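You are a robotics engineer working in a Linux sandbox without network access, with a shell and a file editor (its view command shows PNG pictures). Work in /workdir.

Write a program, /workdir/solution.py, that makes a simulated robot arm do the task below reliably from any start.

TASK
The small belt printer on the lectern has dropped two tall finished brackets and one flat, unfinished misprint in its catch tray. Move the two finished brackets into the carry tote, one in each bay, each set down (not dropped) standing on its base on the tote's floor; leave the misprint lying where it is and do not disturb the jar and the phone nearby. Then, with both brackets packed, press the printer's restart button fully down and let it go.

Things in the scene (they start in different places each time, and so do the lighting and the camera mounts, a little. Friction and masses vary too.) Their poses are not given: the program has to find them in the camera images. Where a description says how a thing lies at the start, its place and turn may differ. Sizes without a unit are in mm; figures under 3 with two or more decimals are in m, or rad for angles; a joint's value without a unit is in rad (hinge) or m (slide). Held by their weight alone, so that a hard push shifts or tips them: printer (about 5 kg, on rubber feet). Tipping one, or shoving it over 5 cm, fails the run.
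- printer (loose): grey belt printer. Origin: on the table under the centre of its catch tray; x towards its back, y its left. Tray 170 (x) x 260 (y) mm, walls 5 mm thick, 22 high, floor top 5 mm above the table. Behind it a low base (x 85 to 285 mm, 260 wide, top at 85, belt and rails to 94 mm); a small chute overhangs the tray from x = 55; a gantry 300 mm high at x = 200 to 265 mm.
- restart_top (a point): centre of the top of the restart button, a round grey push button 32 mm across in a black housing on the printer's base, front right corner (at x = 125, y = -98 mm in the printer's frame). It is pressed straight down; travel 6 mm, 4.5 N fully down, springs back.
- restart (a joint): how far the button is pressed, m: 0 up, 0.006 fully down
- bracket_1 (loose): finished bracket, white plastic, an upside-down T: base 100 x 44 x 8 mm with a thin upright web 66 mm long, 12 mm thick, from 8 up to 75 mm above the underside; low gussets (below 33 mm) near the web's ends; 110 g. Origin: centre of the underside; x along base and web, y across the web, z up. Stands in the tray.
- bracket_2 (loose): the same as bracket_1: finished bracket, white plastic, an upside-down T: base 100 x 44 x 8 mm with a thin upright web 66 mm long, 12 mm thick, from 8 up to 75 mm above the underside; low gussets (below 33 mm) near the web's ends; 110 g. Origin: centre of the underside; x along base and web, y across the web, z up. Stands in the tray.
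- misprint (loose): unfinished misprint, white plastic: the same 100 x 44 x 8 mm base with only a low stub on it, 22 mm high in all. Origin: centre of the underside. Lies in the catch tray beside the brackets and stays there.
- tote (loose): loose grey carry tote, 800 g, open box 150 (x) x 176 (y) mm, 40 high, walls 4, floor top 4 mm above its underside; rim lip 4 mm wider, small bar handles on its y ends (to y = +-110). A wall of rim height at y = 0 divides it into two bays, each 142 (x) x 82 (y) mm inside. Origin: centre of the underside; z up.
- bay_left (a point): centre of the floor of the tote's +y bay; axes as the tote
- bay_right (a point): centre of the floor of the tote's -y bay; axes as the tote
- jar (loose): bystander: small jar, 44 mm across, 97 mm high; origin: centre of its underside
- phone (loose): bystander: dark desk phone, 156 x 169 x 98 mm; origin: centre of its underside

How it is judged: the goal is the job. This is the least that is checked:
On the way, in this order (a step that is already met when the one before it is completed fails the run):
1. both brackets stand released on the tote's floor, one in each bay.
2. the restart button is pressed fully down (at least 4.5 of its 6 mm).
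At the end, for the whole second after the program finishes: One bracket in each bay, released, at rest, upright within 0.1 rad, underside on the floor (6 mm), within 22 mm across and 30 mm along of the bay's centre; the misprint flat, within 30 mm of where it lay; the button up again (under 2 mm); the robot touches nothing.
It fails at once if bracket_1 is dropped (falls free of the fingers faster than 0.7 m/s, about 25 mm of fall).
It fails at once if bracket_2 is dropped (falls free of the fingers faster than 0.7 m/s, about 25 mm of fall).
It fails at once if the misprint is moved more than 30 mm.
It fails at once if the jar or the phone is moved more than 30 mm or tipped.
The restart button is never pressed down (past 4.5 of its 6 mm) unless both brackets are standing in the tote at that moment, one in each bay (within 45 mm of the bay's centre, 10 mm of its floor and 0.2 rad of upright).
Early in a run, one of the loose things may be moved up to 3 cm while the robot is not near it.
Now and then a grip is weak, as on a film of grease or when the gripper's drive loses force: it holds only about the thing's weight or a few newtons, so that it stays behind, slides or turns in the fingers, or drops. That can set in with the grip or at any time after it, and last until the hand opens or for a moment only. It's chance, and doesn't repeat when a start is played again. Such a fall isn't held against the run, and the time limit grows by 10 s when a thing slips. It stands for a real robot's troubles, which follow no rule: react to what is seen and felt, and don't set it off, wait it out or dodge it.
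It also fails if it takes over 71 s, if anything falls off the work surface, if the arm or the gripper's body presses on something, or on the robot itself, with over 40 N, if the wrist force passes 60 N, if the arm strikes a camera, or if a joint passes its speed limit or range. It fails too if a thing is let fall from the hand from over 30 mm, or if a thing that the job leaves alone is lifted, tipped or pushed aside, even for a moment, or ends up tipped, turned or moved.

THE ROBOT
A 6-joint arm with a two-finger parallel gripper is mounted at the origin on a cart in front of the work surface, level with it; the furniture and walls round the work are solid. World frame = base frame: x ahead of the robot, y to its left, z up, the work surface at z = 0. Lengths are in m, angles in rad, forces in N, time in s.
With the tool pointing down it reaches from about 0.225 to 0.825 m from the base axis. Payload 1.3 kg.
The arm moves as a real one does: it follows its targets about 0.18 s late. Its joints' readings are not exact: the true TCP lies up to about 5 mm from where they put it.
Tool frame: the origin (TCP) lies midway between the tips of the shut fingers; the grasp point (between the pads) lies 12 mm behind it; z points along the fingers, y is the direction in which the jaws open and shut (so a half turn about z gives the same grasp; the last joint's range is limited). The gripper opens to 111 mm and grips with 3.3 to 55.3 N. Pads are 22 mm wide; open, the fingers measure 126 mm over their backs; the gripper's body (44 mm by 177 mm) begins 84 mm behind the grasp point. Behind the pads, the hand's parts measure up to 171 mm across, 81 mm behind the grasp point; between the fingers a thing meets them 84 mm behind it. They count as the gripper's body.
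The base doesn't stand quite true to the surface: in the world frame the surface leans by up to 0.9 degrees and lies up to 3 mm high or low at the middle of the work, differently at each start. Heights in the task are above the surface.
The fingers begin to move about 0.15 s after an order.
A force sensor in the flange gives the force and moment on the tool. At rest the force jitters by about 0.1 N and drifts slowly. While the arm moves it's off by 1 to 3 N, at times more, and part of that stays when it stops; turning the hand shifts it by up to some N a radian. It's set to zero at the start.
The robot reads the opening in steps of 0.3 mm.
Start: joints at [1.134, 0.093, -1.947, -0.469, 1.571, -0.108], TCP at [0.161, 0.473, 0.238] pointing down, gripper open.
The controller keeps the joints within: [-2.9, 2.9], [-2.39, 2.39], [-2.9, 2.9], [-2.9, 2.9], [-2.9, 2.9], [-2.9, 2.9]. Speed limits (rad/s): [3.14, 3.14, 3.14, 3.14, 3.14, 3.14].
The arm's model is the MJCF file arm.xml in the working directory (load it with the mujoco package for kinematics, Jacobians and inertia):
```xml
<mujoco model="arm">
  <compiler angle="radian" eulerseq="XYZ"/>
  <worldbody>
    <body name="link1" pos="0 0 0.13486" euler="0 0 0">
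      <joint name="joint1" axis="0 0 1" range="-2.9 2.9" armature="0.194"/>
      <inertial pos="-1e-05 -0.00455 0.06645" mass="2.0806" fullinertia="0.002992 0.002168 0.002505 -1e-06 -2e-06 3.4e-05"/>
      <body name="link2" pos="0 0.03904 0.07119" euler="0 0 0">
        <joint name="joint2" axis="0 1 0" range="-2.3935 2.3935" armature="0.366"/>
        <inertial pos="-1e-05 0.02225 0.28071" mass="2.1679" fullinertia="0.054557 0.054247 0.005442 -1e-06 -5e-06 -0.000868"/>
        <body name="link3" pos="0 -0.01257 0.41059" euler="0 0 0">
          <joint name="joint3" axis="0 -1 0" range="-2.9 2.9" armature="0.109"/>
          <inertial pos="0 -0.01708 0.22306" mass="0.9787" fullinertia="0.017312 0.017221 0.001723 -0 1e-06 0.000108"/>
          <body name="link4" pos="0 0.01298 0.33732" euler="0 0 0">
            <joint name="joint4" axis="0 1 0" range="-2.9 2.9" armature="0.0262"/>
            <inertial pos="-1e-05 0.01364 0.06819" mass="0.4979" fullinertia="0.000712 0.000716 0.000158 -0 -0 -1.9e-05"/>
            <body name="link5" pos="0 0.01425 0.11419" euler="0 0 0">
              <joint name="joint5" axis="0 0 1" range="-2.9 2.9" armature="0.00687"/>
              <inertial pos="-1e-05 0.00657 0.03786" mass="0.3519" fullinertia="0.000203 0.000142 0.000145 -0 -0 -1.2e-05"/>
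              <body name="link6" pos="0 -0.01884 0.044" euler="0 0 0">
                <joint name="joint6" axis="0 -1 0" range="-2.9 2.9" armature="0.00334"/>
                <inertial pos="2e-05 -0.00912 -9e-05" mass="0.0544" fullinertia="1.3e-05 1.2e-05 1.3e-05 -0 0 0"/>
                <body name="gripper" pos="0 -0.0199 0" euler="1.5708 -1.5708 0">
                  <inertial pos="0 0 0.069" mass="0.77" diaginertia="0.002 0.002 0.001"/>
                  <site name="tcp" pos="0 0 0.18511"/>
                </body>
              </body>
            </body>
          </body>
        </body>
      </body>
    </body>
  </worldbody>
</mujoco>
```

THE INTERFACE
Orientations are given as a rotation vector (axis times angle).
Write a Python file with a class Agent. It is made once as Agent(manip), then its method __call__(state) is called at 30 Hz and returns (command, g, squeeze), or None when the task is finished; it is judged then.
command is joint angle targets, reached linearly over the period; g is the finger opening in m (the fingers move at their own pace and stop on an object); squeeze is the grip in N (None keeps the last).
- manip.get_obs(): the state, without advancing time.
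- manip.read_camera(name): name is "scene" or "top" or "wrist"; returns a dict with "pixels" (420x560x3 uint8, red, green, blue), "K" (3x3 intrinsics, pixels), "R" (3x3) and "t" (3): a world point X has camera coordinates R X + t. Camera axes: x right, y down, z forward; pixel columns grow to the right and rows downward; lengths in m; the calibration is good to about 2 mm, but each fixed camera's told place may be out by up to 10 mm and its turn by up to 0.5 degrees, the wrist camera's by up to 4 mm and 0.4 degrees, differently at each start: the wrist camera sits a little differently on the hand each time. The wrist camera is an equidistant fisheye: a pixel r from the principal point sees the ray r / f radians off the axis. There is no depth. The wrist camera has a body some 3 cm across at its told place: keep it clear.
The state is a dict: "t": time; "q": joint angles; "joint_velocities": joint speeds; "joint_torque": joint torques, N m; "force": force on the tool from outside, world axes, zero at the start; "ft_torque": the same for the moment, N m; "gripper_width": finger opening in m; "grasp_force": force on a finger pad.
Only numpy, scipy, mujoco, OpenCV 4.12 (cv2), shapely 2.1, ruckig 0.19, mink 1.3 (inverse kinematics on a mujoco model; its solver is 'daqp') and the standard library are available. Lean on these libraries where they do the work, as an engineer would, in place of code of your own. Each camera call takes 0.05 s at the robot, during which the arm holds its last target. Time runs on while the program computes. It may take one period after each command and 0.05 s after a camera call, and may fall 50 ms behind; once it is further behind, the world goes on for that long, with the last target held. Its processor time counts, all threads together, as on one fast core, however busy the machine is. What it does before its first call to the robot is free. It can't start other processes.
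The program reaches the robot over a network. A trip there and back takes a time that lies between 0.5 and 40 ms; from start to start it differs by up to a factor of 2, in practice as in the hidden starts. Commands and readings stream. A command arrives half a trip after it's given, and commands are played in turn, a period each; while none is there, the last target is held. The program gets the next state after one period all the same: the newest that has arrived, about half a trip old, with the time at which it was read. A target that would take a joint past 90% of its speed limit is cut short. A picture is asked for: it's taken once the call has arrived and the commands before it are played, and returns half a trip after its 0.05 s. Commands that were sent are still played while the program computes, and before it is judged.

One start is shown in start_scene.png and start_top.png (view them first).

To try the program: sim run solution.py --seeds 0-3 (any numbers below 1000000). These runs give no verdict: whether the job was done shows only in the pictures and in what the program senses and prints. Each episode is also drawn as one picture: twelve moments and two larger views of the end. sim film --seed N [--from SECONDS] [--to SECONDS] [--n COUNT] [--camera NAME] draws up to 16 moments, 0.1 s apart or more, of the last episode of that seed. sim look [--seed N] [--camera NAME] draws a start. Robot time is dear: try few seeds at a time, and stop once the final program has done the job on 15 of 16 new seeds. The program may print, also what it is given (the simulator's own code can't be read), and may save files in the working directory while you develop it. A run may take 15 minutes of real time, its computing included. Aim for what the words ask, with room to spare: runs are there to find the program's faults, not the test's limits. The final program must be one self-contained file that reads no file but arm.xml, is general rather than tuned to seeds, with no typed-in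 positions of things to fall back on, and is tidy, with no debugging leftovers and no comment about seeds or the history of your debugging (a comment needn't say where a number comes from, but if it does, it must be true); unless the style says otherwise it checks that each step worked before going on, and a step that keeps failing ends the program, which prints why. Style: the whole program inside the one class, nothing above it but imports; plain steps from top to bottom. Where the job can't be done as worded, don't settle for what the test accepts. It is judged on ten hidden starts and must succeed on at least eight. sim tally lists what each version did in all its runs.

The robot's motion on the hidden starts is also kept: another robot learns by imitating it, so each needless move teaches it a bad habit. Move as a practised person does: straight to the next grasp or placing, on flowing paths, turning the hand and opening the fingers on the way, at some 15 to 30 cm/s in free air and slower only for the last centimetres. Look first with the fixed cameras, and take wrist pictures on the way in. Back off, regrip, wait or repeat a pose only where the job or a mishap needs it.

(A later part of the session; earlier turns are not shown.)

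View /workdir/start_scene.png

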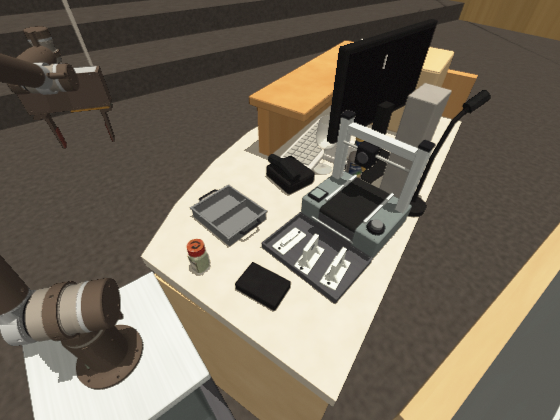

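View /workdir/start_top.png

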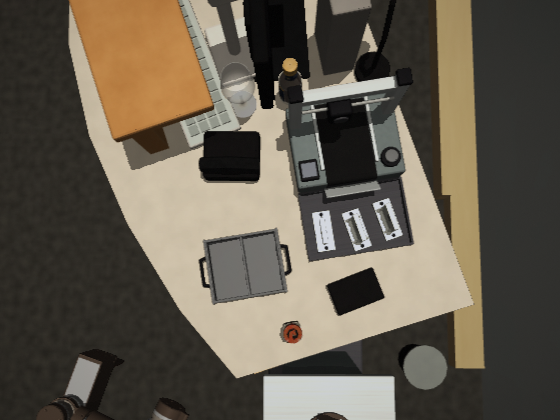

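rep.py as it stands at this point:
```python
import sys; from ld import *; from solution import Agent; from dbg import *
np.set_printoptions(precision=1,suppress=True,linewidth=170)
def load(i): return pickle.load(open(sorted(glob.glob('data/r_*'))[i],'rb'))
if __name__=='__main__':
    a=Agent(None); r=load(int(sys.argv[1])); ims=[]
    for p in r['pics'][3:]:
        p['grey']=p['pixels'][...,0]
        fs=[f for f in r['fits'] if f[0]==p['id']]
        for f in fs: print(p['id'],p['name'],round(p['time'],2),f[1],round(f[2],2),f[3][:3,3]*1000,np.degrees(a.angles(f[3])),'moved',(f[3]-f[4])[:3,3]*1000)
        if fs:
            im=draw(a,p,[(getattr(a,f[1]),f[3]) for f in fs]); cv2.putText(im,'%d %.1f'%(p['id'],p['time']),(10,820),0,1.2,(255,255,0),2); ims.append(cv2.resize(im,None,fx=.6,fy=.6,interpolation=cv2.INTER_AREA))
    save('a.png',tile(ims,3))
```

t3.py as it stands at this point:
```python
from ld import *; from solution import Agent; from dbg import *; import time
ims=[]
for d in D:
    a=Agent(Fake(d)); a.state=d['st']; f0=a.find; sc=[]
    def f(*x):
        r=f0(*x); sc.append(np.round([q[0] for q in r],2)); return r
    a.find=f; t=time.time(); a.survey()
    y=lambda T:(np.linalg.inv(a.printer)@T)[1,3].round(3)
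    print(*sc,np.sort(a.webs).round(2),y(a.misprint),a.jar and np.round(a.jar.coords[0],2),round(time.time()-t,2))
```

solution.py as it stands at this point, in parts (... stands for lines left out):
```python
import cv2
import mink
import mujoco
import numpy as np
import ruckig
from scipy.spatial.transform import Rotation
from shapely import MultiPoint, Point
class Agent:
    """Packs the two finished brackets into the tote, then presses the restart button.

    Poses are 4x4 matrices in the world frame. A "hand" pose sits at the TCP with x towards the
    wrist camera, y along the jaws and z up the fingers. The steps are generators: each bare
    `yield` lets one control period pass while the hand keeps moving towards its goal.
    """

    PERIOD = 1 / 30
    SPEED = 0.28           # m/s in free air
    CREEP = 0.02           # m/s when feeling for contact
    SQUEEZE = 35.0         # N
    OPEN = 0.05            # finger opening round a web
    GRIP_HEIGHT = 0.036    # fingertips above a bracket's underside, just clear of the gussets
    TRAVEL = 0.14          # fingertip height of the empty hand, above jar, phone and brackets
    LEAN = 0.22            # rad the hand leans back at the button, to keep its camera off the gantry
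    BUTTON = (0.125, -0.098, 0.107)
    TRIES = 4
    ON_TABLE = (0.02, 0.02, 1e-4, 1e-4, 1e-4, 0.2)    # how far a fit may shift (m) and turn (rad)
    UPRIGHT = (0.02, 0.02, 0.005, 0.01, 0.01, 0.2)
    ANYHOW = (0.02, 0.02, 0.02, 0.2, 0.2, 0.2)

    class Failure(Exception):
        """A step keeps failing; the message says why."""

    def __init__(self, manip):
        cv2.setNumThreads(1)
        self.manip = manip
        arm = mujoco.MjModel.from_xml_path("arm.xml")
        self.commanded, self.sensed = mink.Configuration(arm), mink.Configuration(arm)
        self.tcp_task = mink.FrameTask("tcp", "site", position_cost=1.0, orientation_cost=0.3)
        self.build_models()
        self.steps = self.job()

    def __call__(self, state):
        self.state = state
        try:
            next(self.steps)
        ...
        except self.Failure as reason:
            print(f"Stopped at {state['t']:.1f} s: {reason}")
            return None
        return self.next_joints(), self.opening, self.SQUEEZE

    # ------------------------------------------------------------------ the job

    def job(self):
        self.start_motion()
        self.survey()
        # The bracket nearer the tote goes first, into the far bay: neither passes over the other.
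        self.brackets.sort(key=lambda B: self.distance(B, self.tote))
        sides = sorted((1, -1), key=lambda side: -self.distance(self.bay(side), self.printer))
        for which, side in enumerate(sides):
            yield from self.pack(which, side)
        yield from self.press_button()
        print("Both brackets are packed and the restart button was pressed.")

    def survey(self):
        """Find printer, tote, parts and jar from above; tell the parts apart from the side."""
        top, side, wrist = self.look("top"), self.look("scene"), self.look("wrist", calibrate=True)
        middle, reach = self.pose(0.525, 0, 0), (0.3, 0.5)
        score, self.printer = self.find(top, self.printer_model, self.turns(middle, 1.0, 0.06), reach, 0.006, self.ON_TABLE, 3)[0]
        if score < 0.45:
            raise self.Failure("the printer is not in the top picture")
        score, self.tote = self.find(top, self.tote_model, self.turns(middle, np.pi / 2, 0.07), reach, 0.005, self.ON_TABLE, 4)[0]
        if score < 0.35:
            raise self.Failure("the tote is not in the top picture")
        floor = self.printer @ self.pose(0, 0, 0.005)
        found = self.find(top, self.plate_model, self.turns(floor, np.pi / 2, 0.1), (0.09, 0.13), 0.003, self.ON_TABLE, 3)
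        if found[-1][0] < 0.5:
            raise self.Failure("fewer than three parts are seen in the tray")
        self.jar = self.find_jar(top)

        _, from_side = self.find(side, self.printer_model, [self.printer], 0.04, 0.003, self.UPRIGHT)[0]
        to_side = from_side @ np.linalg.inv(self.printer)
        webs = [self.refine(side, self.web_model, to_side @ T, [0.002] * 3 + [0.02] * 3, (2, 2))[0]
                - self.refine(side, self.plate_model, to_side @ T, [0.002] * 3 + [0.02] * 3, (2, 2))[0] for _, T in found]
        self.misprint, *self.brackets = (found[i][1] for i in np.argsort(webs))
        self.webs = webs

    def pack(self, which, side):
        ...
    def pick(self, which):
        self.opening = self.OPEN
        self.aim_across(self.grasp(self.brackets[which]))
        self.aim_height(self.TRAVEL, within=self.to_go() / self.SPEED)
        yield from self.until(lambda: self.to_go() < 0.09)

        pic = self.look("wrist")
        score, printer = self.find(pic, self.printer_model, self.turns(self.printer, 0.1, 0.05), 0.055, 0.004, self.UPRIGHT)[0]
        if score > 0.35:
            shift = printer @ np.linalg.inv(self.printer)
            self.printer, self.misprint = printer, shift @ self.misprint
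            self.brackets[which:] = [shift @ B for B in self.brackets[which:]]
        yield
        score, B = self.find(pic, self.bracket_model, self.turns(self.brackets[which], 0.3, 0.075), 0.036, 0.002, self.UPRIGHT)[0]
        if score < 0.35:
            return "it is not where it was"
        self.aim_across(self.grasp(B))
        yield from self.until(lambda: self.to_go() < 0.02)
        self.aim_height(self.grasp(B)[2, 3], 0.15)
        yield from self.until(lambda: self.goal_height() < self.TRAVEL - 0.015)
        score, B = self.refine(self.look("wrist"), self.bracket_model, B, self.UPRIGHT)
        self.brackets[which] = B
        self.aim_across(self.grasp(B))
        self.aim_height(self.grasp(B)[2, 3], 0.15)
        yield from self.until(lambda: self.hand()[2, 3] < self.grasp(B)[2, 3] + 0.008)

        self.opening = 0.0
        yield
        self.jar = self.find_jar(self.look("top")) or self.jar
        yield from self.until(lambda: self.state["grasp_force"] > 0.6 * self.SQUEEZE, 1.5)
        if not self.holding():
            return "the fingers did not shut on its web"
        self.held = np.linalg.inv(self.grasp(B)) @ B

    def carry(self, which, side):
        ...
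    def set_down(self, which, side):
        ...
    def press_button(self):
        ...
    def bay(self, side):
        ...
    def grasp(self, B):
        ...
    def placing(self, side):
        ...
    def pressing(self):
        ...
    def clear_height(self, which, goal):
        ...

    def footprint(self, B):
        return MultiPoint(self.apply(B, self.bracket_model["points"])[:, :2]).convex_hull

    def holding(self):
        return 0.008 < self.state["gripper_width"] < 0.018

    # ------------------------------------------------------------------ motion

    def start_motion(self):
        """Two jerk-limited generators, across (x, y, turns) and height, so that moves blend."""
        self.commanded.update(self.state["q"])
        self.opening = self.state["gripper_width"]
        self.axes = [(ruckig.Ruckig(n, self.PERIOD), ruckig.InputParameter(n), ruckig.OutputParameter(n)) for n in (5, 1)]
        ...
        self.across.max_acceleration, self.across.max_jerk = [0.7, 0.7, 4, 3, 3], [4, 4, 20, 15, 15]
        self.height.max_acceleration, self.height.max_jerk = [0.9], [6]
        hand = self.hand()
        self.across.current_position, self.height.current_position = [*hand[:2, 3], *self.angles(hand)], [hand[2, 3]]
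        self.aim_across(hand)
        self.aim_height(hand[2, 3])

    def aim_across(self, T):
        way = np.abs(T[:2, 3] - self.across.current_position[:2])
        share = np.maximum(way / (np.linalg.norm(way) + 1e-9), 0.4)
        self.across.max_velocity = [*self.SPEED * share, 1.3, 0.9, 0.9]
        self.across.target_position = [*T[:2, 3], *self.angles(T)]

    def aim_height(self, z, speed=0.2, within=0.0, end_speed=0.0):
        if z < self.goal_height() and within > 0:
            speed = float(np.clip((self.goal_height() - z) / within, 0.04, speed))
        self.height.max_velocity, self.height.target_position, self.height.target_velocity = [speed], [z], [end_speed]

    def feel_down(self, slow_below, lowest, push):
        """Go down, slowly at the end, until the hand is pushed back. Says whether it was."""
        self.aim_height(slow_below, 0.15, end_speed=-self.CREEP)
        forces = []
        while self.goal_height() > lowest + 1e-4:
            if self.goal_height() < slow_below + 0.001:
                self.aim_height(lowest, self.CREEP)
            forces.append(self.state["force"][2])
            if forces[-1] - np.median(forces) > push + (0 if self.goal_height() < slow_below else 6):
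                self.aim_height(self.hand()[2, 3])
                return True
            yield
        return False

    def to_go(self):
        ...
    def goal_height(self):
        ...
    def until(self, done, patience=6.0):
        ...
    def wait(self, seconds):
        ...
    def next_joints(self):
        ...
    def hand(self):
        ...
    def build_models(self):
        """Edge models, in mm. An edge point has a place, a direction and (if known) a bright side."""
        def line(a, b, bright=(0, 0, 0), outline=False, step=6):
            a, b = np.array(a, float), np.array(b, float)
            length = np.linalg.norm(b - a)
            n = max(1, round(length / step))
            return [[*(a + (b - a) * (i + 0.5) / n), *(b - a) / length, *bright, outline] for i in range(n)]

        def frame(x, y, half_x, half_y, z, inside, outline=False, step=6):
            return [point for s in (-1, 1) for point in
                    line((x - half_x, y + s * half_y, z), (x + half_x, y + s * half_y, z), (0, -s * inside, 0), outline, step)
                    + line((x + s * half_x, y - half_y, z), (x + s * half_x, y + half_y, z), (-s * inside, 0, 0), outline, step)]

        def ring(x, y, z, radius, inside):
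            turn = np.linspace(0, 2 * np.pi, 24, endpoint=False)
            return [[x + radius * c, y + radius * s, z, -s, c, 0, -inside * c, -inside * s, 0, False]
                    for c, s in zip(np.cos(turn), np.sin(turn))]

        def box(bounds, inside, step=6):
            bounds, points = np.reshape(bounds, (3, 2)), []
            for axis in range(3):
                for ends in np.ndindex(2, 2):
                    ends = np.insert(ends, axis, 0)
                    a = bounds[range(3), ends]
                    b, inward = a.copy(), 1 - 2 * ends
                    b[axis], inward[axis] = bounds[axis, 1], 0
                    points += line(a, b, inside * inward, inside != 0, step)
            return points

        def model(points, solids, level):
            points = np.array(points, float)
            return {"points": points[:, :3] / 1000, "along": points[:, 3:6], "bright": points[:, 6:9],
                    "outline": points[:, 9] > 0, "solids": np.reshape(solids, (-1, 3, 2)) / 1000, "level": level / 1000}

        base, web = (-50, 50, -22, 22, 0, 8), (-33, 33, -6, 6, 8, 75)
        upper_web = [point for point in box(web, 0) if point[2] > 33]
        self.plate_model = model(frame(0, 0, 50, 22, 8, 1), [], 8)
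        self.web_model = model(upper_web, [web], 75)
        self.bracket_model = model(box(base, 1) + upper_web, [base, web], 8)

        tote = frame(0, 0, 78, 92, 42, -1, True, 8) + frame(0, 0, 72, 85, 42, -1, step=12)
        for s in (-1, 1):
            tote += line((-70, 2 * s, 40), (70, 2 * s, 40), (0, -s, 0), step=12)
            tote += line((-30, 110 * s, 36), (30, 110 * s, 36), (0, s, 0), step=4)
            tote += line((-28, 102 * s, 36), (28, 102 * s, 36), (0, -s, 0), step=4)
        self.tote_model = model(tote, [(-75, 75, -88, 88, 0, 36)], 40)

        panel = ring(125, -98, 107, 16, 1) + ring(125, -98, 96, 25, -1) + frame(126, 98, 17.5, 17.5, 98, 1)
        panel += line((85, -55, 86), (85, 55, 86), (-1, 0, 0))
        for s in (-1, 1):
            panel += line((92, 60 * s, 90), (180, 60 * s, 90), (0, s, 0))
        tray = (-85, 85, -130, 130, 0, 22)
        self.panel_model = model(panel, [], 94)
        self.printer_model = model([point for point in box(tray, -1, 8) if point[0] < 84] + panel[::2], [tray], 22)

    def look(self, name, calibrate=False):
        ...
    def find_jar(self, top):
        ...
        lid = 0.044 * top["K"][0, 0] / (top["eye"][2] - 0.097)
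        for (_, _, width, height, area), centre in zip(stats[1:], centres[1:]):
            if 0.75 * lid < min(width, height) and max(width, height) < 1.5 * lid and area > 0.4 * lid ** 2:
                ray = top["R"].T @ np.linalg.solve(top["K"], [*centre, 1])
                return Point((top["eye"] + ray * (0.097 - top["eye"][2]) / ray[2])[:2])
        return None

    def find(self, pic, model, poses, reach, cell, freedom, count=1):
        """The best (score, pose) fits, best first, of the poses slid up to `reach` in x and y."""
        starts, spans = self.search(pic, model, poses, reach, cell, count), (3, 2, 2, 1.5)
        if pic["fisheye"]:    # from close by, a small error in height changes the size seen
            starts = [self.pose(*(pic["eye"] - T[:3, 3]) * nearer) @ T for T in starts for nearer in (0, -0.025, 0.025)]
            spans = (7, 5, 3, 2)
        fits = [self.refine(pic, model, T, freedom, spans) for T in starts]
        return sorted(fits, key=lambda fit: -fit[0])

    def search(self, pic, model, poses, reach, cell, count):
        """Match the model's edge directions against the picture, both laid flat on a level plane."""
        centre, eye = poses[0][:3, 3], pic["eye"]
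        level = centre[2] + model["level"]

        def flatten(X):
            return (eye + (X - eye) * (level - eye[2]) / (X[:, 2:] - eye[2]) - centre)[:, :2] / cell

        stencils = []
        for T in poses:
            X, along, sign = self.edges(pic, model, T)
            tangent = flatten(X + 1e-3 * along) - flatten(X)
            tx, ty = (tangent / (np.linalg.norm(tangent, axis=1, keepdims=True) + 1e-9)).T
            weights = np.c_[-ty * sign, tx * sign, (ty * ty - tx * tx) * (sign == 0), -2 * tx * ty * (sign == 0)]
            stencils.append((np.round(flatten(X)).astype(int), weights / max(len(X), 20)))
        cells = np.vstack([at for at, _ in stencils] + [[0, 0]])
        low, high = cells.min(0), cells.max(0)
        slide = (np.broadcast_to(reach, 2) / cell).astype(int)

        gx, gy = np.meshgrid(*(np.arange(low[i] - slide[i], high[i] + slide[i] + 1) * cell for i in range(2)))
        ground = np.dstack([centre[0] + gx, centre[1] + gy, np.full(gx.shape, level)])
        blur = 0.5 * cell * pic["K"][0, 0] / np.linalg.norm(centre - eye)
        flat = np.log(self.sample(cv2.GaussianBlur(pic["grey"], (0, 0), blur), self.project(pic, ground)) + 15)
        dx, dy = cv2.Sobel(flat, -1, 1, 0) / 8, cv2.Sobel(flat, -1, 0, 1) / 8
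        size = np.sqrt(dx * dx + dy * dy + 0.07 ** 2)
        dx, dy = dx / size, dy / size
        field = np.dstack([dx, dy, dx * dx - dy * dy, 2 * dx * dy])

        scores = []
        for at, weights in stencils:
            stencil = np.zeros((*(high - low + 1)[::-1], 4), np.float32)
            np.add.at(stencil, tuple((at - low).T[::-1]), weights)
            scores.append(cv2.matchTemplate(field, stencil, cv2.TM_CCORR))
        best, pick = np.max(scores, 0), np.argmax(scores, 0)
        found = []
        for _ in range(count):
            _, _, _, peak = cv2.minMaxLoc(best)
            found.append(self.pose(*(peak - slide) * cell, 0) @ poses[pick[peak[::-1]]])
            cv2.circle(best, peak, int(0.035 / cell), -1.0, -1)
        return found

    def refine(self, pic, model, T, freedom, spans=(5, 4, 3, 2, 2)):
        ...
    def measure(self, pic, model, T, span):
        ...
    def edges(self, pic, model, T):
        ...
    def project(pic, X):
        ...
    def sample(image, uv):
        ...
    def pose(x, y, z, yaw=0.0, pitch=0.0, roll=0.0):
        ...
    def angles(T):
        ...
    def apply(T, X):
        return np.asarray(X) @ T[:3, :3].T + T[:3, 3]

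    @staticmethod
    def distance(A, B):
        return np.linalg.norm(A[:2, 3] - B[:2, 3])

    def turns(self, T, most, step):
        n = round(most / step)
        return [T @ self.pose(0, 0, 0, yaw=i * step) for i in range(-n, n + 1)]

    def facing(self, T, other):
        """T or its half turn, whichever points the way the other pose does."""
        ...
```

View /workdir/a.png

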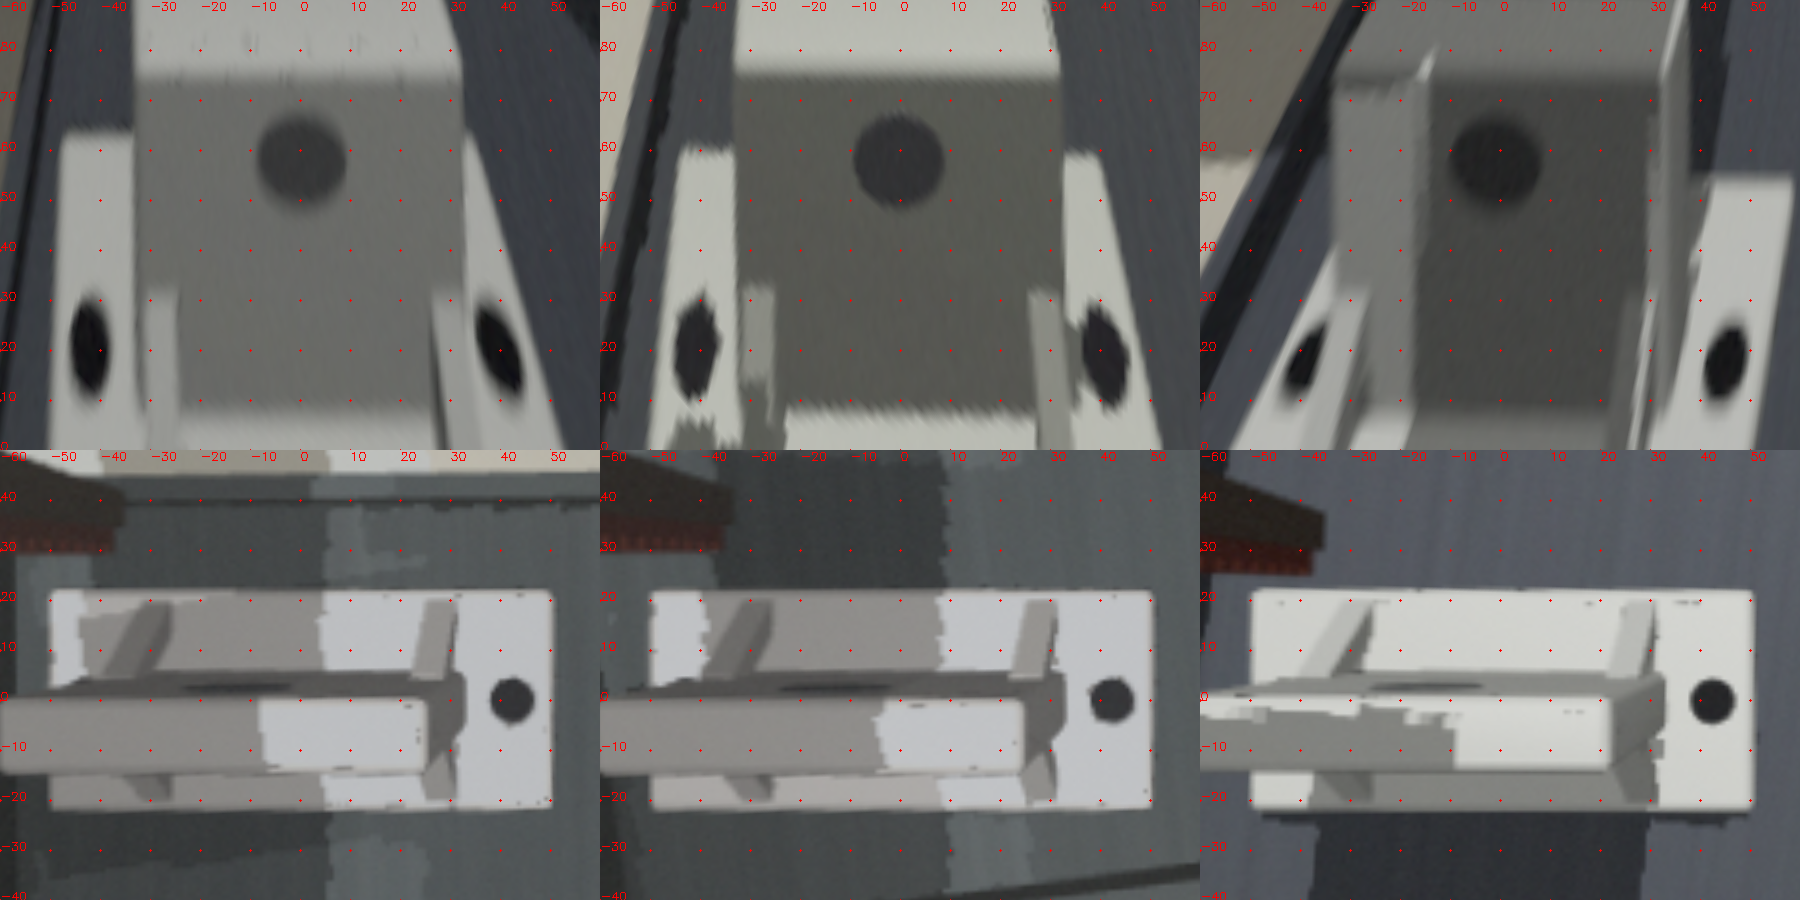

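```bash
cd /workdir; python - <<'E'
s=open('solution.py').read()
i=s.index("    PERIOD = 1 / 30"); j=s.index("    def __init__")
s=s[:i]+'''    PERIOD = 1 / 30
    SPEED = 0.28           # m/s in free air
    CREEP = 0.018          # m/s when feeling for contact
    SQUEEZE = 25.0         # N
    OPEN = 0.05            # finger opening on the way to a web
    RELEASE = 0.034        # finger opening that lets go and stays clear of a bay's walls
    GRIP_HEIGHT = 0.036    # fingertips above a bracket's underside, just clear of the gussets
    TRAVEL = 0.14          # fingertip height of the empty hand, above jar, phone and brackets
    LEAN = 0.22            # rad the hand leans back at the button, to keep its camera off the gantry
    BUTTON = (0.125, -0.098, 0.107)    # the button's top in the printer's frame
    MISHAPS = 5            # how many are put right before giving up
    # How far a fit is expected to shift (m) and turn (rad) in x, y and z.
    PINNED = (0.002, 0.002, 0.002, 0.02, 0.02, 0.02)
    ON_TABLE = (0.02, 0.02, 1e-4, 1e-4, 1e-4, 0.2)
    UPRIGHT = (0.02, 0.02, 0.005, 0.01, 0.01, 0.2)
    ANYHOW = (0.02, 0.02, 0.02, 0.2, 0.2, 0.2)

    class Mishap(Exception):
        """A step went wrong with a bracket: args are its index and what happened."""

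    class Failure(Exception):
        """The job cannot be finished; the message says why."""

'''+s[j:]
i=s.index("    def job(self):"); j=s.index("    def survey")
s=s[:i]+'''    def job(self):
        self.start_motion()
        self.survey()
        mishaps = 0
        while loose := [i for i, B in enumerate(self.brackets) if not self.side_of(B)]:
            try:
                if not self.holding():
                    yield from self.reach_for(loose[0])
                    yield from self.pick_up(loose[0])
                yield from self.carry(loose[0])
                yield from self.set_down(loose[0])
            except self.Mishap as mishap:
                which, trouble = mishap.args
                print(f"{self.state['t']:.1f} s: bracket {which + 1} {trouble}")
                mishaps += 1
                if mishaps > self.MISHAPS:
                    raise self.Failure(f"too many mishaps; in the last, bracket {which + 1} {trouble}")
                if not self.holding():
                    yield from self.look_for(which)
        yield from self.press_button()
        print("Both brackets are packed and the restart button was pressed.")

'''+s[j:]
i=s.index("        webs = [self.refine(side"); j=s.index("    # ------------------------------------------------------------------ motion")
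s=s[:i]+'''        tallness = [self.refine(side, self.web_model, to_side @ T, self.PINNED, (2, 2))[0]
                    - self.refine(side, self.plate_model, to_side @ T, self.PINNED, (2, 2))[0] for _, T in found]
        self.misprint, *self.brackets = (found[i][1] for i in np.argsort(tallness))
        # The bracket nearer the tote goes first, into the far bay: neither passes over the other.
        self.brackets.sort(key=lambda B: self.distance(B, self.tote))
        self.strayed = set()

    def reach_for(self, which):
        """Bring the open fingers round a bracket's web, steered by two wrist pictures."""
        B, fallen = self.brackets[which], which in self.strayed
        self.opening = self.OPEN
        self.aim_across(self.above(B))
        self.aim_height(self.above(B)[2, 3], within=self.to_go() / self.SPEED)
        yield from self.until(lambda: self.to_go() < 0.06)

        if not fallen:
            # The fixed camera's error and a nudge to the printer shift everything in the tray alike.
            pic = self.look("wrist")
            score, printer = self.find(pic, self.printer_model, self.turns(self.printer, 0.1, 0.05), 0.055, 0.004, self.UPRIGHT)[0]
            if score > 0.4:
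                shift = self.level(printer) @ np.linalg.inv(self.printer)
                self.printer, self.misprint = shift @ self.printer, shift @ self.misprint
                self.brackets[which:] = [shift @ T for T in self.brackets[which:]]
            yield
            score, B = self.find(pic, self.bracket_model, self.turns(self.brackets[which], 0.3, 0.075), 0.036, 0.002, self.UPRIGHT)[0]
            if score < 0.35:
                raise self.Mishap(which, "is not where it was")
            self.aim_across(self.above(B))
        yield from self.until(lambda: self.to_go() < (0.001 if fallen else 0.015))

        self.aim_grasp(B)
        yield from self.until(lambda: self.goal_height() < self.above(B)[2, 3] - 0.012)
        pic = self.look("wrist")
        model, freedom = (self.stray_model, self.ANYHOW) if fallen else (self.bracket_model, self.UPRIGHT)
        score, B = self.find(pic, model, self.turns(B, 0.05, 0.05), 0.016, 0.002, freedom)[0]
        if score < 0.35:
            raise self.Mishap(which, "is not seen between the fingers")
        if self.refine(pic, self.web_model, B, self.PINNED, (3, 2))[0] < 0.25 and not fallen:
            self.brackets[which], self.misprint = self.misprint, B
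            raise self.Mishap(which, "was mistaken for the misprint")
        self.brackets[which] = B
        self.aim_grasp(B)
        free = self.state["force"][2]
        while self.hand()[2, 3] > self.grasp(B)[2, 3] + 0.008 and not self.at_rest():
            if self.state["force"][2] > free + 10:
                self.halt_descent()
                raise self.Mishap(which, "cannot be reached: the hand met something")
            yield

    def pick_up(self, which):
        """Grip and start lifting. If the bracket does not rise with the hand, set it back and regrip."""
        grasp = self.grasp(self.brackets[which])
        for _ in range(3):
            self.opening = 0.0
            yield
            self.jar = self.find_jar(self.look("top")) or self.jar
            yield from self.until(lambda: self.state["grasp_force"] > 0.6 * self.SQUEEZE, 0.9)
            if not self.holding():
                raise self.Mishap(which, "was missed by the fingers")
            self.held, start = self.pose(0, 0, -self.GRIP_HEIGHT), self.hand()[2, 3]
            self.aim_height(self.carry_height(which))
            yield from self.until(lambda: self.goal_height() > grasp[2, 3] + 0.002)
            self.check_grip(which)
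            gripped = self.held
            yield from self.until(lambda: self.hand()[2, 3] > start + 0.008)
            self.check_grip(which)
            if self.held[2, 3] > gripped[2, 3] - 0.005 and self.state["grasp_force"] > 0.5 * self.SQUEEZE:
                return
            print(f"{self.state['t']:.1f} s: the grip on bracket {which + 1} is weak; gripping again")
            yield from self.feel_down(grasp[2, 3] + 0.015, grasp[2, 3], 3.0, 0.08)
            yield from self.let_go()
            self.aim_height(grasp[2, 3], 0.08)
            yield from self.until(self.at_rest, 1.0)
        raise self.Mishap(which, "keeps sliding in the fingers")

    def carry(self, which):
        """Take the bracket to above its bay, locating the tote and the grip on the way in."""
        self.aim_height(self.carry_height(which))
        yield from self.keep_hold(which, lambda: self.goal_height() > self.carry_height(which) - 0.035)
        self.aim_across(self.placing(which))
        yield from self.keep_hold(which, lambda: self.to_go() < 0.055)
        if not (yield from self.locate_tote(self.check_grip(which), 0.2, 0.055)):
            yield from self.keep_hold(which, lambda: self.to_go() < 0.001)
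            if not (yield from self.locate_tote(self.check_grip(which), 0.4, 0.07)):
                raise self.Mishap(which, "is over the tote's last known place, but the tote is not seen")
        self.aim_across(self.placing(which))
        yield from self.keep_hold(which, lambda: self.to_go() < 0.008)

    def set_down(self, which):
        """Lower the bracket until it stands, let go, and check the tote while rising."""
        self.aim_height(self.placing(which)[2, 3] + 0.01, 0.15)
        yield
        yield from self.locate_tote(self.check_grip(which), 0.0, 0.012)
        self.aim_across(self.placing(which))
        floor = self.placing(which)[2, 3]
        felt = yield from self.feel_down(floor + 0.007, floor - 0.018, 3.0)
        self.brackets[which] = self.hand() @ self.held
        if felt and self.hand()[2, 3] > floor + 0.014 and self.holding():
            self.check_grip(which)
            if self.brackets[which][2, 3] > self.tote[2, 3] + 0.018:
                raise self.Mishap(which, "met something above the tote's floor")
        yield from self.let_go()
        self.aim_height(self.TRAVEL)
        yield from self.until(lambda: self.goal_height() > 0.115)

        pic = self.look("wrist")
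        for i, B in enumerate(self.brackets):
            if i == which or self.side_of(B):
                score, self.brackets[i] = self.find(pic, self.bracket_model, self.turns(self.level(B), 0.05, 0.05), 0.015, 0.002, self.ANYHOW)[0]
                if score < 0.35 or not self.side_of(self.brackets[i]):
                    self.brackets[i] = B
                    raise self.Mishap(i, "is not seen standing in its bay")

    def look_for(self, which):
        """Rise over where the bracket was lost and find it again, standing, leaning or lying."""
        self.strayed.add(which)
        spot = self.pose(*self.brackets[which][:2, 3], self.tote[2, 3], self.angles(self.printer)[0])
        self.aim_height(self.TRAVEL + 0.03)
        self.aim_across(self.pose(*self.across.current_position[:2], 0, *self.across.current_position[2:]))
        self.opening = max(self.opening, self.RELEASE)
        yield from self.until(lambda: self.hand()[2, 3] > 0.11)
        self.opening = self.OPEN
        for view in (self.pose(-0.02, 0, 0), self.pose(-0.04, -0.07, 0)):
            self.aim_across(spot @ view)
            yield from self.until(self.at_rest, 3.0)
            score, B = self.find_stray(self.look("wrist"), spot, [self.misprint, self.brackets[1 - which]])
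            yield
            if score > 0.45:
                break
        else:
            raise self.Failure(f"bracket {which + 1} is lost from sight")
        if B[2, 2] < 0.6:
            raise self.Failure(f"bracket {which + 1} lies on its side, where its web cannot be gripped")
        self.brackets[which] = B

    def press_button(self):
        """Push the button to its stop with the shut fingers and lift off."""
        self.aim_across(self.printer @ self.pose(0.07, -0.06, 0, pitch=-self.LEAN))    # wide of the gantry
        self.aim_height(self.TRAVEL + 0.02)
        yield from self.until(lambda: self.hand()[2, 3] > 0.11)
        self.opening = 0.0
        yield from self.until(lambda: self.to_go() < 0.13)
        for _ in range(3):
            self.aim_across(self.pressing())
            yield from self.until(lambda: self.to_go() < 0.04)
            score, printer = self.find(self.look("wrist"), self.panel_model, self.turns(self.printer, 0.05, 0.05), 0.04, 0.002, self.UPRIGHT)[0]
            if score < 0.35:
                yield from self.wait(0.3)
                continue
            self.printer = self.level(printer)
            self.aim_across(self.pressing())
            yield from self.until(lambda: self.to_go() < 0.012)
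            top = self.pressing()[2, 3]
            # The spring gives way at 4.5 N, so a much harder push back is the end stop.
            stopped = yield from self.feel_down(top + 0.002, top - 0.024, 8.0)
            depth = top - self.hand()[2, 3]
            yield from self.wait(0.1)
            self.aim_height(top + 0.045)
            yield from self.until(lambda: self.hand()[2, 3] > top + 0.035)
            if stopped and -0.004 < depth < 0.015:
                return
            print(f"{self.state['t']:.1f} s: the button's end stop was not felt where it should be")
        raise self.Failure("the restart button could not be seen and pressed in three tries")

    # ------------------------------------------------------------------ the grip

    def holding(self):
        return self.opening == 0 and 0.008 < self.state["gripper_width"] < 0.018

    def keep_hold(self, which, done):
        """Let the hand move on until `done`, unless the fingers lose the bracket."""
        while True:
            if not self.holding():
                raise self.Mishap(which, "slipped out of the fingers")
            self.brackets[which] = self.hand() @ self.held
            if done():
                return
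            yield

    def check_grip(self, which):
        """Measure how the bracket sits in the hand. Returns the wrist picture."""
        pic = self.look("wrist")
        pivot = pic["hand"] @ self.pose(0, 0, 0.012)
        rest = np.linalg.inv(pivot) @ pic["hand"] @ self.held
        score, B = self.refine(pic, self.stray_model, pivot @ rest, self.ANYHOW, (8, 5, 3, 2))
        if score < 0.45:    # it may have slid down or turned between the pads
            tries = [self.refine(pic, self.stray_model, pivot @ self.pose(0, 0, -slide, pitch=turn) @ rest, self.ANYHOW, (6, 3))
                     for slide in (0, 0.007, 0.014, 0.021, 0.028) for turn in (0, -0.12, 0.12, -0.25, 0.25)]
            score, B = self.refine(pic, self.stray_model, max(tries, key=lambda fit: fit[0])[1], self.ANYHOW)
        if score > 0.3:
            self.held = np.linalg.inv(pic["hand"]) @ B
        self.brackets[which] = pic["hand"] @ self.held
        pic["blockers"] += [(self.brackets[which], solid) for solid in self.bracket_model["solids"]]
        return pic

    def let_go(self):
        self.opening = self.RELEASE
        yield from self.until(lambda: self.state["gripper_width"] > 0.02, 1.0)

    # ------------------------------------------------------------------ where the hand goes

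    def bay(self, side):
        return self.tote @ self.pose(0, side * 0.043, 0.004)

    def side_of(self, B):
        """+1 or -1 if the bracket stands well inside that bay of the tote, else 0."""
        x, y, z = self.apply(np.linalg.inv(self.tote), B[:3, 3])
        return int(np.sign(y)) if abs(x) < 0.022 and abs(abs(y) - 0.043) < 0.016 and z < 0.016 and B[2, 2] > np.cos(0.09) else 0

    def free_bay(self, which):
        """The bay that the other bracket is not in; of two, the one further from the tray."""
        taken = self.side_of(self.brackets[1 - which])
        return self.bay(-taken or max((1, -1), key=lambda side: self.distance(self.bay(side), self.printer)))

    def grasp(self, B):
        """The hand round the middle of the web; it follows a leaning bracket only part of the way."""
        yaw, *lean = self.angles(self.facing(B, self.printer))
        pads = self.apply(B, (0, 0, self.GRIP_HEIGHT + 0.012))
        return self.pose(*pads, yaw, *np.clip(lean, -0.4, 0.4)) @ self.pose(0, 0, -0.012)

    def above(self, B):
        """The grasp, drawn back along the fingers to travelling height."""
        grasp = self.grasp(B)
        return grasp @ self.pose(0, 0, max((self.TRAVEL - grasp[2, 3]) / grasp[2, 2], 0.08))

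    def aim_grasp(self, B):
        """Head for the grasp along the fingers: slowly if that is a slanting line."""
        grasp = self.grasp(B)
        slant = np.linalg.norm(grasp[:2, 2]) / grasp[2, 2]
        self.aim_across(grasp, self.SPEED if slant < 0.08 else 0.07 * slant)
        self.aim_height(grasp[2, 3], 0.15 if slant < 0.08 else 0.07)

    def placing(self, which):
        return self.facing(self.free_bay(which), self.printer) @ np.linalg.inv(self.held)

    def pressing(self):
        """Leaning back, the fingertips touch with their rear edge: 4 mm behind the TCP, and lower."""
        return self.printer @ self.pose(*self.BUTTON) @ self.pose(0.004, 0, 0.002, pitch=-self.LEAN)

    def carry_height(self, which):
        """Fingertip height at which the bracket clears the tote, and any taller thing on its way."""
        swept = self.footprint(self.brackets[which]).union(self.footprint(self.free_bay(which))).convex_hull
        near_jar = self.jar is None or swept.distance(self.jar) < 0.05
        near_bracket = swept.distance(self.footprint(self.brackets[1 - which])) < 0.012
        return (0.12 if near_jar or near_bracket else 0.08) + self.GRIP_HEIGHT

    def footprint(self, B):
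        return MultiPoint(self.apply(B, self.plate_model["points"])[:, :2]).convex_hull

'''+s[j:]
s=s.replace('''top, side, wrist = self.look("top"), self.look("scene"), self.look("wrist", calibrate=True)
''','''top, side = self.look("top"), self.look("scene")
        self.look("wrist", calibrate=True)
''')
s=s.replace("def aim_across(self, T):","def aim_across(self, T, speed=SPEED):").replace("[*self.SPEED * share,","[*speed * share,")
i=s.index("    def feel_down"); j=s.index("    def to_go")
s=s[:i]+'''    def feel_down(self, slow_below, lowest, push, speed=0.15):
        """Go down, slowly at the end, until the hand is pushed back. Says whether it was."""
        self.aim_height(slow_below, speed, end_speed=-self.CREEP)
        forces = []
        while self.goal_height() > lowest + 1e-4:
            if self.goal_height() < slow_below + 0.001:
                self.aim_height(lowest, self.CREEP)
            forces.append(self.state["force"][2])
            hurried = self.hand()[2, 3] - self.goal_height() > 0.012    # the force reads less true
            if forces[-1] - np.median(forces) > push + 5 * hurried:
                self.halt_descent()
                return True
            yield
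        return False

    def halt_descent(self):
        """Drop the target's lead over the hand, so that the arm stops pushing."""
        z = self.hand()[2, 3]
        self.height.current_position, self.height.current_velocity, self.height.current_acceleration = [z], [0.0], [0.0]
        self.aim_height(z)

    def at_rest(self):
        arrived = self.to_go() < 1e-4 and abs(self.goal_height() - self.height.target_position[0]) < 1e-4
        return arrived and np.abs(self.state["joint_velocities"]).max() < 0.03

'''+s[j:]
s=s.replace('''        def ring(x, y, z, radius, inside):
            turn = np.linspace(0, 2 * np.pi, 24, endpoint=False)
            return [[x + radius * c, y + radius * s, z, -s, c, 0, -inside * c, -inside * s, 0, False]
                    for c, s in zip(np.cos(turn), np.sin(turn))]
''','''        def ring(centre, radius, inside, n=24, plane=((1, 0, 0), (0, 1, 0))):
            turn = np.linspace(0, 2 * np.pi, n, endpoint=False)
            outward, along = np.c_[np.cos(turn), np.sin(turn)] @ plane, np.c_[-np.sin(turn), np.cos(turn)] @ plane
            return np.c_[centre + radius * outward, along, -inside * outward, np.zeros(n)].tolist()
''')
s=s.replace("ring(125, -98, 107, 16, 1) + ring(125, -98, 96, 25, -1)","ring((125, -98, 107), 16, 1) + ring((125, -98, 96), 25, -1)")
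i=s.index("        base, web = "); j=s.index("        tote = frame(")
s=s[:i]+'''        # The bracket's edges are rounded, so it looks a little smaller than it is.
        base, web = (-49.7, 49.7, -21.7, 21.7, 0.3, 7.7), (-32.7, 32.7, -5.7, 5.7, 7.7, 74.7)
        holes, upper_web = [], [point for point in box(web, 0) if point[2] > 33]
        for s in (-1, 1):
            holes += ring((42 * s, 0, 8), 4.5, -1, 10)
            upper_web += ring((0, 6 * s, 57), 9, -1, 12, ((1, 0, 0), (0, 0, 1)))
        self.plate_model = model(frame(0, 0, 50, 22, 8, 1), [], 8)
        self.web_model = model(upper_web, [web], 75)
        self.bracket_model = model(box(base, 1) + holes + upper_web, [base, web], 8)    # against a darker ground
        outline = [point[:6] + [0, 0, 0, True] for point in box(base, 1)]
        self.stray_model = model(outline + holes + upper_web, [base, web], 8)           # against any ground

'''+s[j:]
s=s.replace('''    def find(self, pic''','''    def locate_tote(self, pic, turn, reach):
        """Update the tote's pose from a wrist picture. Says whether it was seen."""
        yield
        score, tote = self.find(pic, self.tote_model, self.turns(self.tote, turn, 0.04), reach, 0.003, self.UPRIGHT, 3, 0.006)[0]
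        if score > 0.35:
            self.tote = self.level(tote)
        return score > 0.35

    def find_stray(self, pic, spot, others):
        """The best (score, pose) of a bracket near the spot that is not one of the other parts."""
        corners = np.array([[box[0, i], box[1, j], box[2, k]] for box in self.stray_model["solids"] for i, j, k in np.ndindex(2, 2, 2)])
        best = (0.0, spot)
        standing, leaning, lying = [(0, 0)], [(0.35, 0), (0, 0.4), (0, 0.8)], [(0, 1.8)]
        for tilts, circle in ((standing, np.pi), (leaning, 2 * np.pi), (lying, 2 * np.pi)):
            attitudes = [self.pose(0, 0, 0, yaw, *tilt) for tilt in tilts for yaw in np.arange(0, circle, 0.17)]
            for T in attitudes:
                T[:3, 3] = -self.apply(T, (0, 0, 0.025)) * (1, 1, 0) - (0, 0, self.apply(T, corners)[:, 2].min())
            fits = []
            for x in (-0.05, 0, 0.05):
                for y in (-0.1, -0.05, 0, 0.05, 0.1):
                    starts = self.search(pic, self.stray_model, [spot @ self.pose(x, y, 0.003) @ T for T in attitudes], 0.03, 0.003, 1, 0)
                    fits += [self.refine(pic, self.stray_model, self.pose(*(pic["eye"] - T[:3, 3]) * nearer) @ T, self.ANYHOW, (9, 7, 5, 3, 2))
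                             for T in starts for nearer in (0, 0.05, 0.11)]
            fits = [fit for fit in fits if all(np.linalg.norm(fit[1][:3, 3] - other[:3, 3]) > 0.025 for other in others)]
            best = max(fits + [best], key=lambda fit: fit[0])
            if best[0] > 0.58:
                break
        return best

    def find(self, pic''')
s=s.replace("freedom, count=1):","freedom, count=1, apart=0.035):").replace("reach, cell, count), (3","reach, cell, count, apart), (3").replace("reach, cell, count):","reach, cell, count, apart):").replace("int(0.035 / cell)","round(apart / cell)")
s=s.replace('''    def turns(self''','''    def level(self, T):
        return self.pose(*T[:3, 3], self.angles(T)[0])

    def turns(self''')
open('solution.py','w').write(s)
E
cat > t9.py <<'E'
# replay stored pictures against the current models
from rep import *; import time
a=Agent(None)
def grey(p): p['grey']=cv2.GaussianBlur(cv2.cvtColor(p["pixels"], cv2.COLOR_RGB2GRAY).astype(np.float32), (0, 0), 0.7); return p
best=lambda r,k,n:max([f for f in r['fits'] if f[0]==k and f[1]==n],key=lambda f:f[2])[3]
for i in range(-7,0):
    r=load(i); print('--')
    for k in (4,9):
        p=grey(r['pics'][k]); sc,B=a.find(p,a.bracket_model,a.turns(best(r,k-1,'bracket_model'),.05,.05),.016,.002,a.UPRIGHT)[0]
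        allp=a.find(p,a.plate_model,a.turns(a.pose(*r['printer'][:2,3],B[2,3],a.angles(r['printer'])[0]),.3,.05),(.05,.11),.003,a.UPRIGHT,3)
        print('look2 %.2f'%sc,B[:3,3]*1000,'web %.2f'%a.refine(p,a.web_model,B,a.PINNED,(3,2))[0],'all',sorted({round(float(a.refine(p,a.web_model,T,a.PINNED,(3,2))[0]),2) for s,T in allp if s>.6}))
        p=grey(r['pics'][k+2]); bl=p['blockers']; p['blockers']=bl[:3]
        sc,B=a.refine(p,a.stray_model,p['hand']@a.pose(0,0,-.036),a.ANYHOW,(8,5,3,2)); H=np.linalg.inv(p['hand'])@B
        p['blockers']=bl; t=time.time()
        s2,T=a.find(p,a.tote_model,a.turns(a.pose(.02,-.03,0)@r['tote'],.2,.04),.055,.003,a.UPRIGHT,3,.006)[0]
        print('   held %.2f'%sc,H[:3,3]*1000,np.degrees(a.angles(H)),'tote %.2f'%s2,T[:3,3]*1000,'%.3f'%(time.time()-t))
E
python t9.py; sed -i 's/np.sort(a.webs).round(2),//' t3.py; python t3.py | cut -d']' -f5-
```

```text
--
look2 0.66 [490.7 -52.7  10.3] web 0.54 all [0.08, 0.09, 0.51, 0.52, 0.54]
   held 0.61 [ -0.6   0.1 -33.2] [0.2 0.4 0.5] tote 0.57 [541.8 185.2   5.1] 0.082
look2 0.65 [ 480.3 -135.3    7.4] web 0.49 all [0.13, 0.17, 0.18, 0.45, 0.48]
   held 0.63 [  0.1   0.2 -32. ] [-0.4  0.4  0.4] tote 0.26 [545.6 205.5  -4.3] 0.080
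--
look2 0.63 [440.   66.6   7.2] web 0.41 all [0.23, 0.24, 0.25, 0.4, 0.41, 0.42]
   held 0.52 [ -0.3   0.8 -30.4] [0.4 3.3 0.1] tote 0.59 [512.  299.5  -2.5] 0.096
look2 0.66 [456.3 -20.4   6.6] web 0.46 all [0.1, 0.12, 0.13, 0.45, 0.46]
   held 0.58 [ -0.    1.2 -32.3] [-0.5 -1.3  0.4] tote 0.59 [513.4 296.7   1.4] 0.101
--
look2 0.69 [479.5  48.5   6.8] web 0.52 all [0.09, 0.1, 0.48, 0.52, 0.53]
   held 0.65 [ -0.8   3.6 -24.6] [-0.1  0.8  0.1] tote 0.64 [512.5 327.6   0.8] 0.088
look2 0.69 [ 466.3 -122.2    6.1] web 0.52 all [0.14, 0.16, 0.48, 0.52, 0.53]
   held 0.59 [  0.4   3.3 -22.1] [-0.1 -0.3 -0.1] tote 0.65 [513.7 327.8  -1. ] 0.098
--
look2 0.72 [519.2  46.2   7.3] web 0.55 all [0.11, 0.24, 0.52, 0.53, 0.55, 0.56]
   held 0.70 [ -0.6   0.5 -34.1] [ 0.2 -0.2  0. ] tote 0.62 [440.7 241.1   0.1] 0.110
look2 0.72 [ 496.6 -124.     7.1] web 0.55 all [0.09, 0.11, 0.53, 0.56]
   held 0.63 [ -0.4   1.1 -33.3] [-0.4  0.   0.1] tote 0.67 [441.6 241.6  -1.7] 0.107
--
look2 0.69 [483.8  52.1   5. ] web 0.55 all [0.24, 0.29, 0.52, 0.54]
   held 0.61 [ -0.3   0.1 -34.3] [-0.2 -0.1 -0. ] tote 0.47 [502.  325.3   1. ] 0.108
look2 0.71 [486.9 -38.    5. ] web 0.56 all [0.3, 0.32, 0.55, 0.56]
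   held 0.53 [ -0.6   0.3 -37.4] [-1.2 -0.6  0.3] tote 0.45 [506.7 323.6  -4.1] 0.111
--
look2 0.74 [434.3 100.6  12.8] web 0.59 all [0.22, 0.23, 0.56, 0.58]
   held 0.65 [ -0.8   0.  -31.5] [-0.5  0.1  0.5] tote 0.63 [424.9 290.8   7.4] 0.113
look2 0.71 [455.5  10.3  11.7] web 0.54 all [0.08, 0.09, 0.25, 0.51, 0.54, 0.55]
   held 0.58 [ -2.1  -1.3 -21.9] [ 0.2  3.4 -3.1] tote 0.65 [425.7 290.5   4.1] 0.109
--
look2 0.68 [474.5  56.6   3.4] web 0.56 all [0.2, 0.21, 0.24, 0.53, 0.55]
   held 0.69 [ -0.7  -0.2 -33.6] [-0.3 -0.2  0.1] tote 0.55 [459.  301.    0.8] 0.106
look2 0.70 [471.5 -28.2   2.9] web 0.55 all [0.22, 0.23, 0.24, 0.53, 0.54, 0.55]
   held 0.61 [  2.4  -0.1 -34.5] [-0.8 -1.6  0.1] tote 0.53 [461.4 299.6   2.4] 0.109
 -0.006 [0.4  0.19] 0.9
 0.079 [0.35 0.09] 0.89
 -0.085 [0.35 0.16] 0.89
 -0.084 [0.4  0.14] 0.89
 -0.086 [0.38 0.12] 0.73
 0.001 [0.37 0.09] 0.77
 -0.082 [0.31 0.14] 0.73
 -0.079 [0.38 0.1 ] 0.7
 -0.084 [0.36 0.08] 0.65
 0.08 [0.37 0.15] 0.67
 -0.088 [0.34 0.13] 0.62
 0.002 [0.4  0.11] 0.8
 -0.087 [0.33 0.1 ] 0.63
 0.079 [0.39 0.16] 0.67
 0.085 [0.3  0.17] 0.63
 0.086 [0.34 0.17] 0.68
 0.002 [0.38 0.02] 0.7
 -0.079 [0.35 0.16] 0.72
 -0.003 [0.32 0.27] 0.79
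 0.003 [0.33 0.12] 0.93
```

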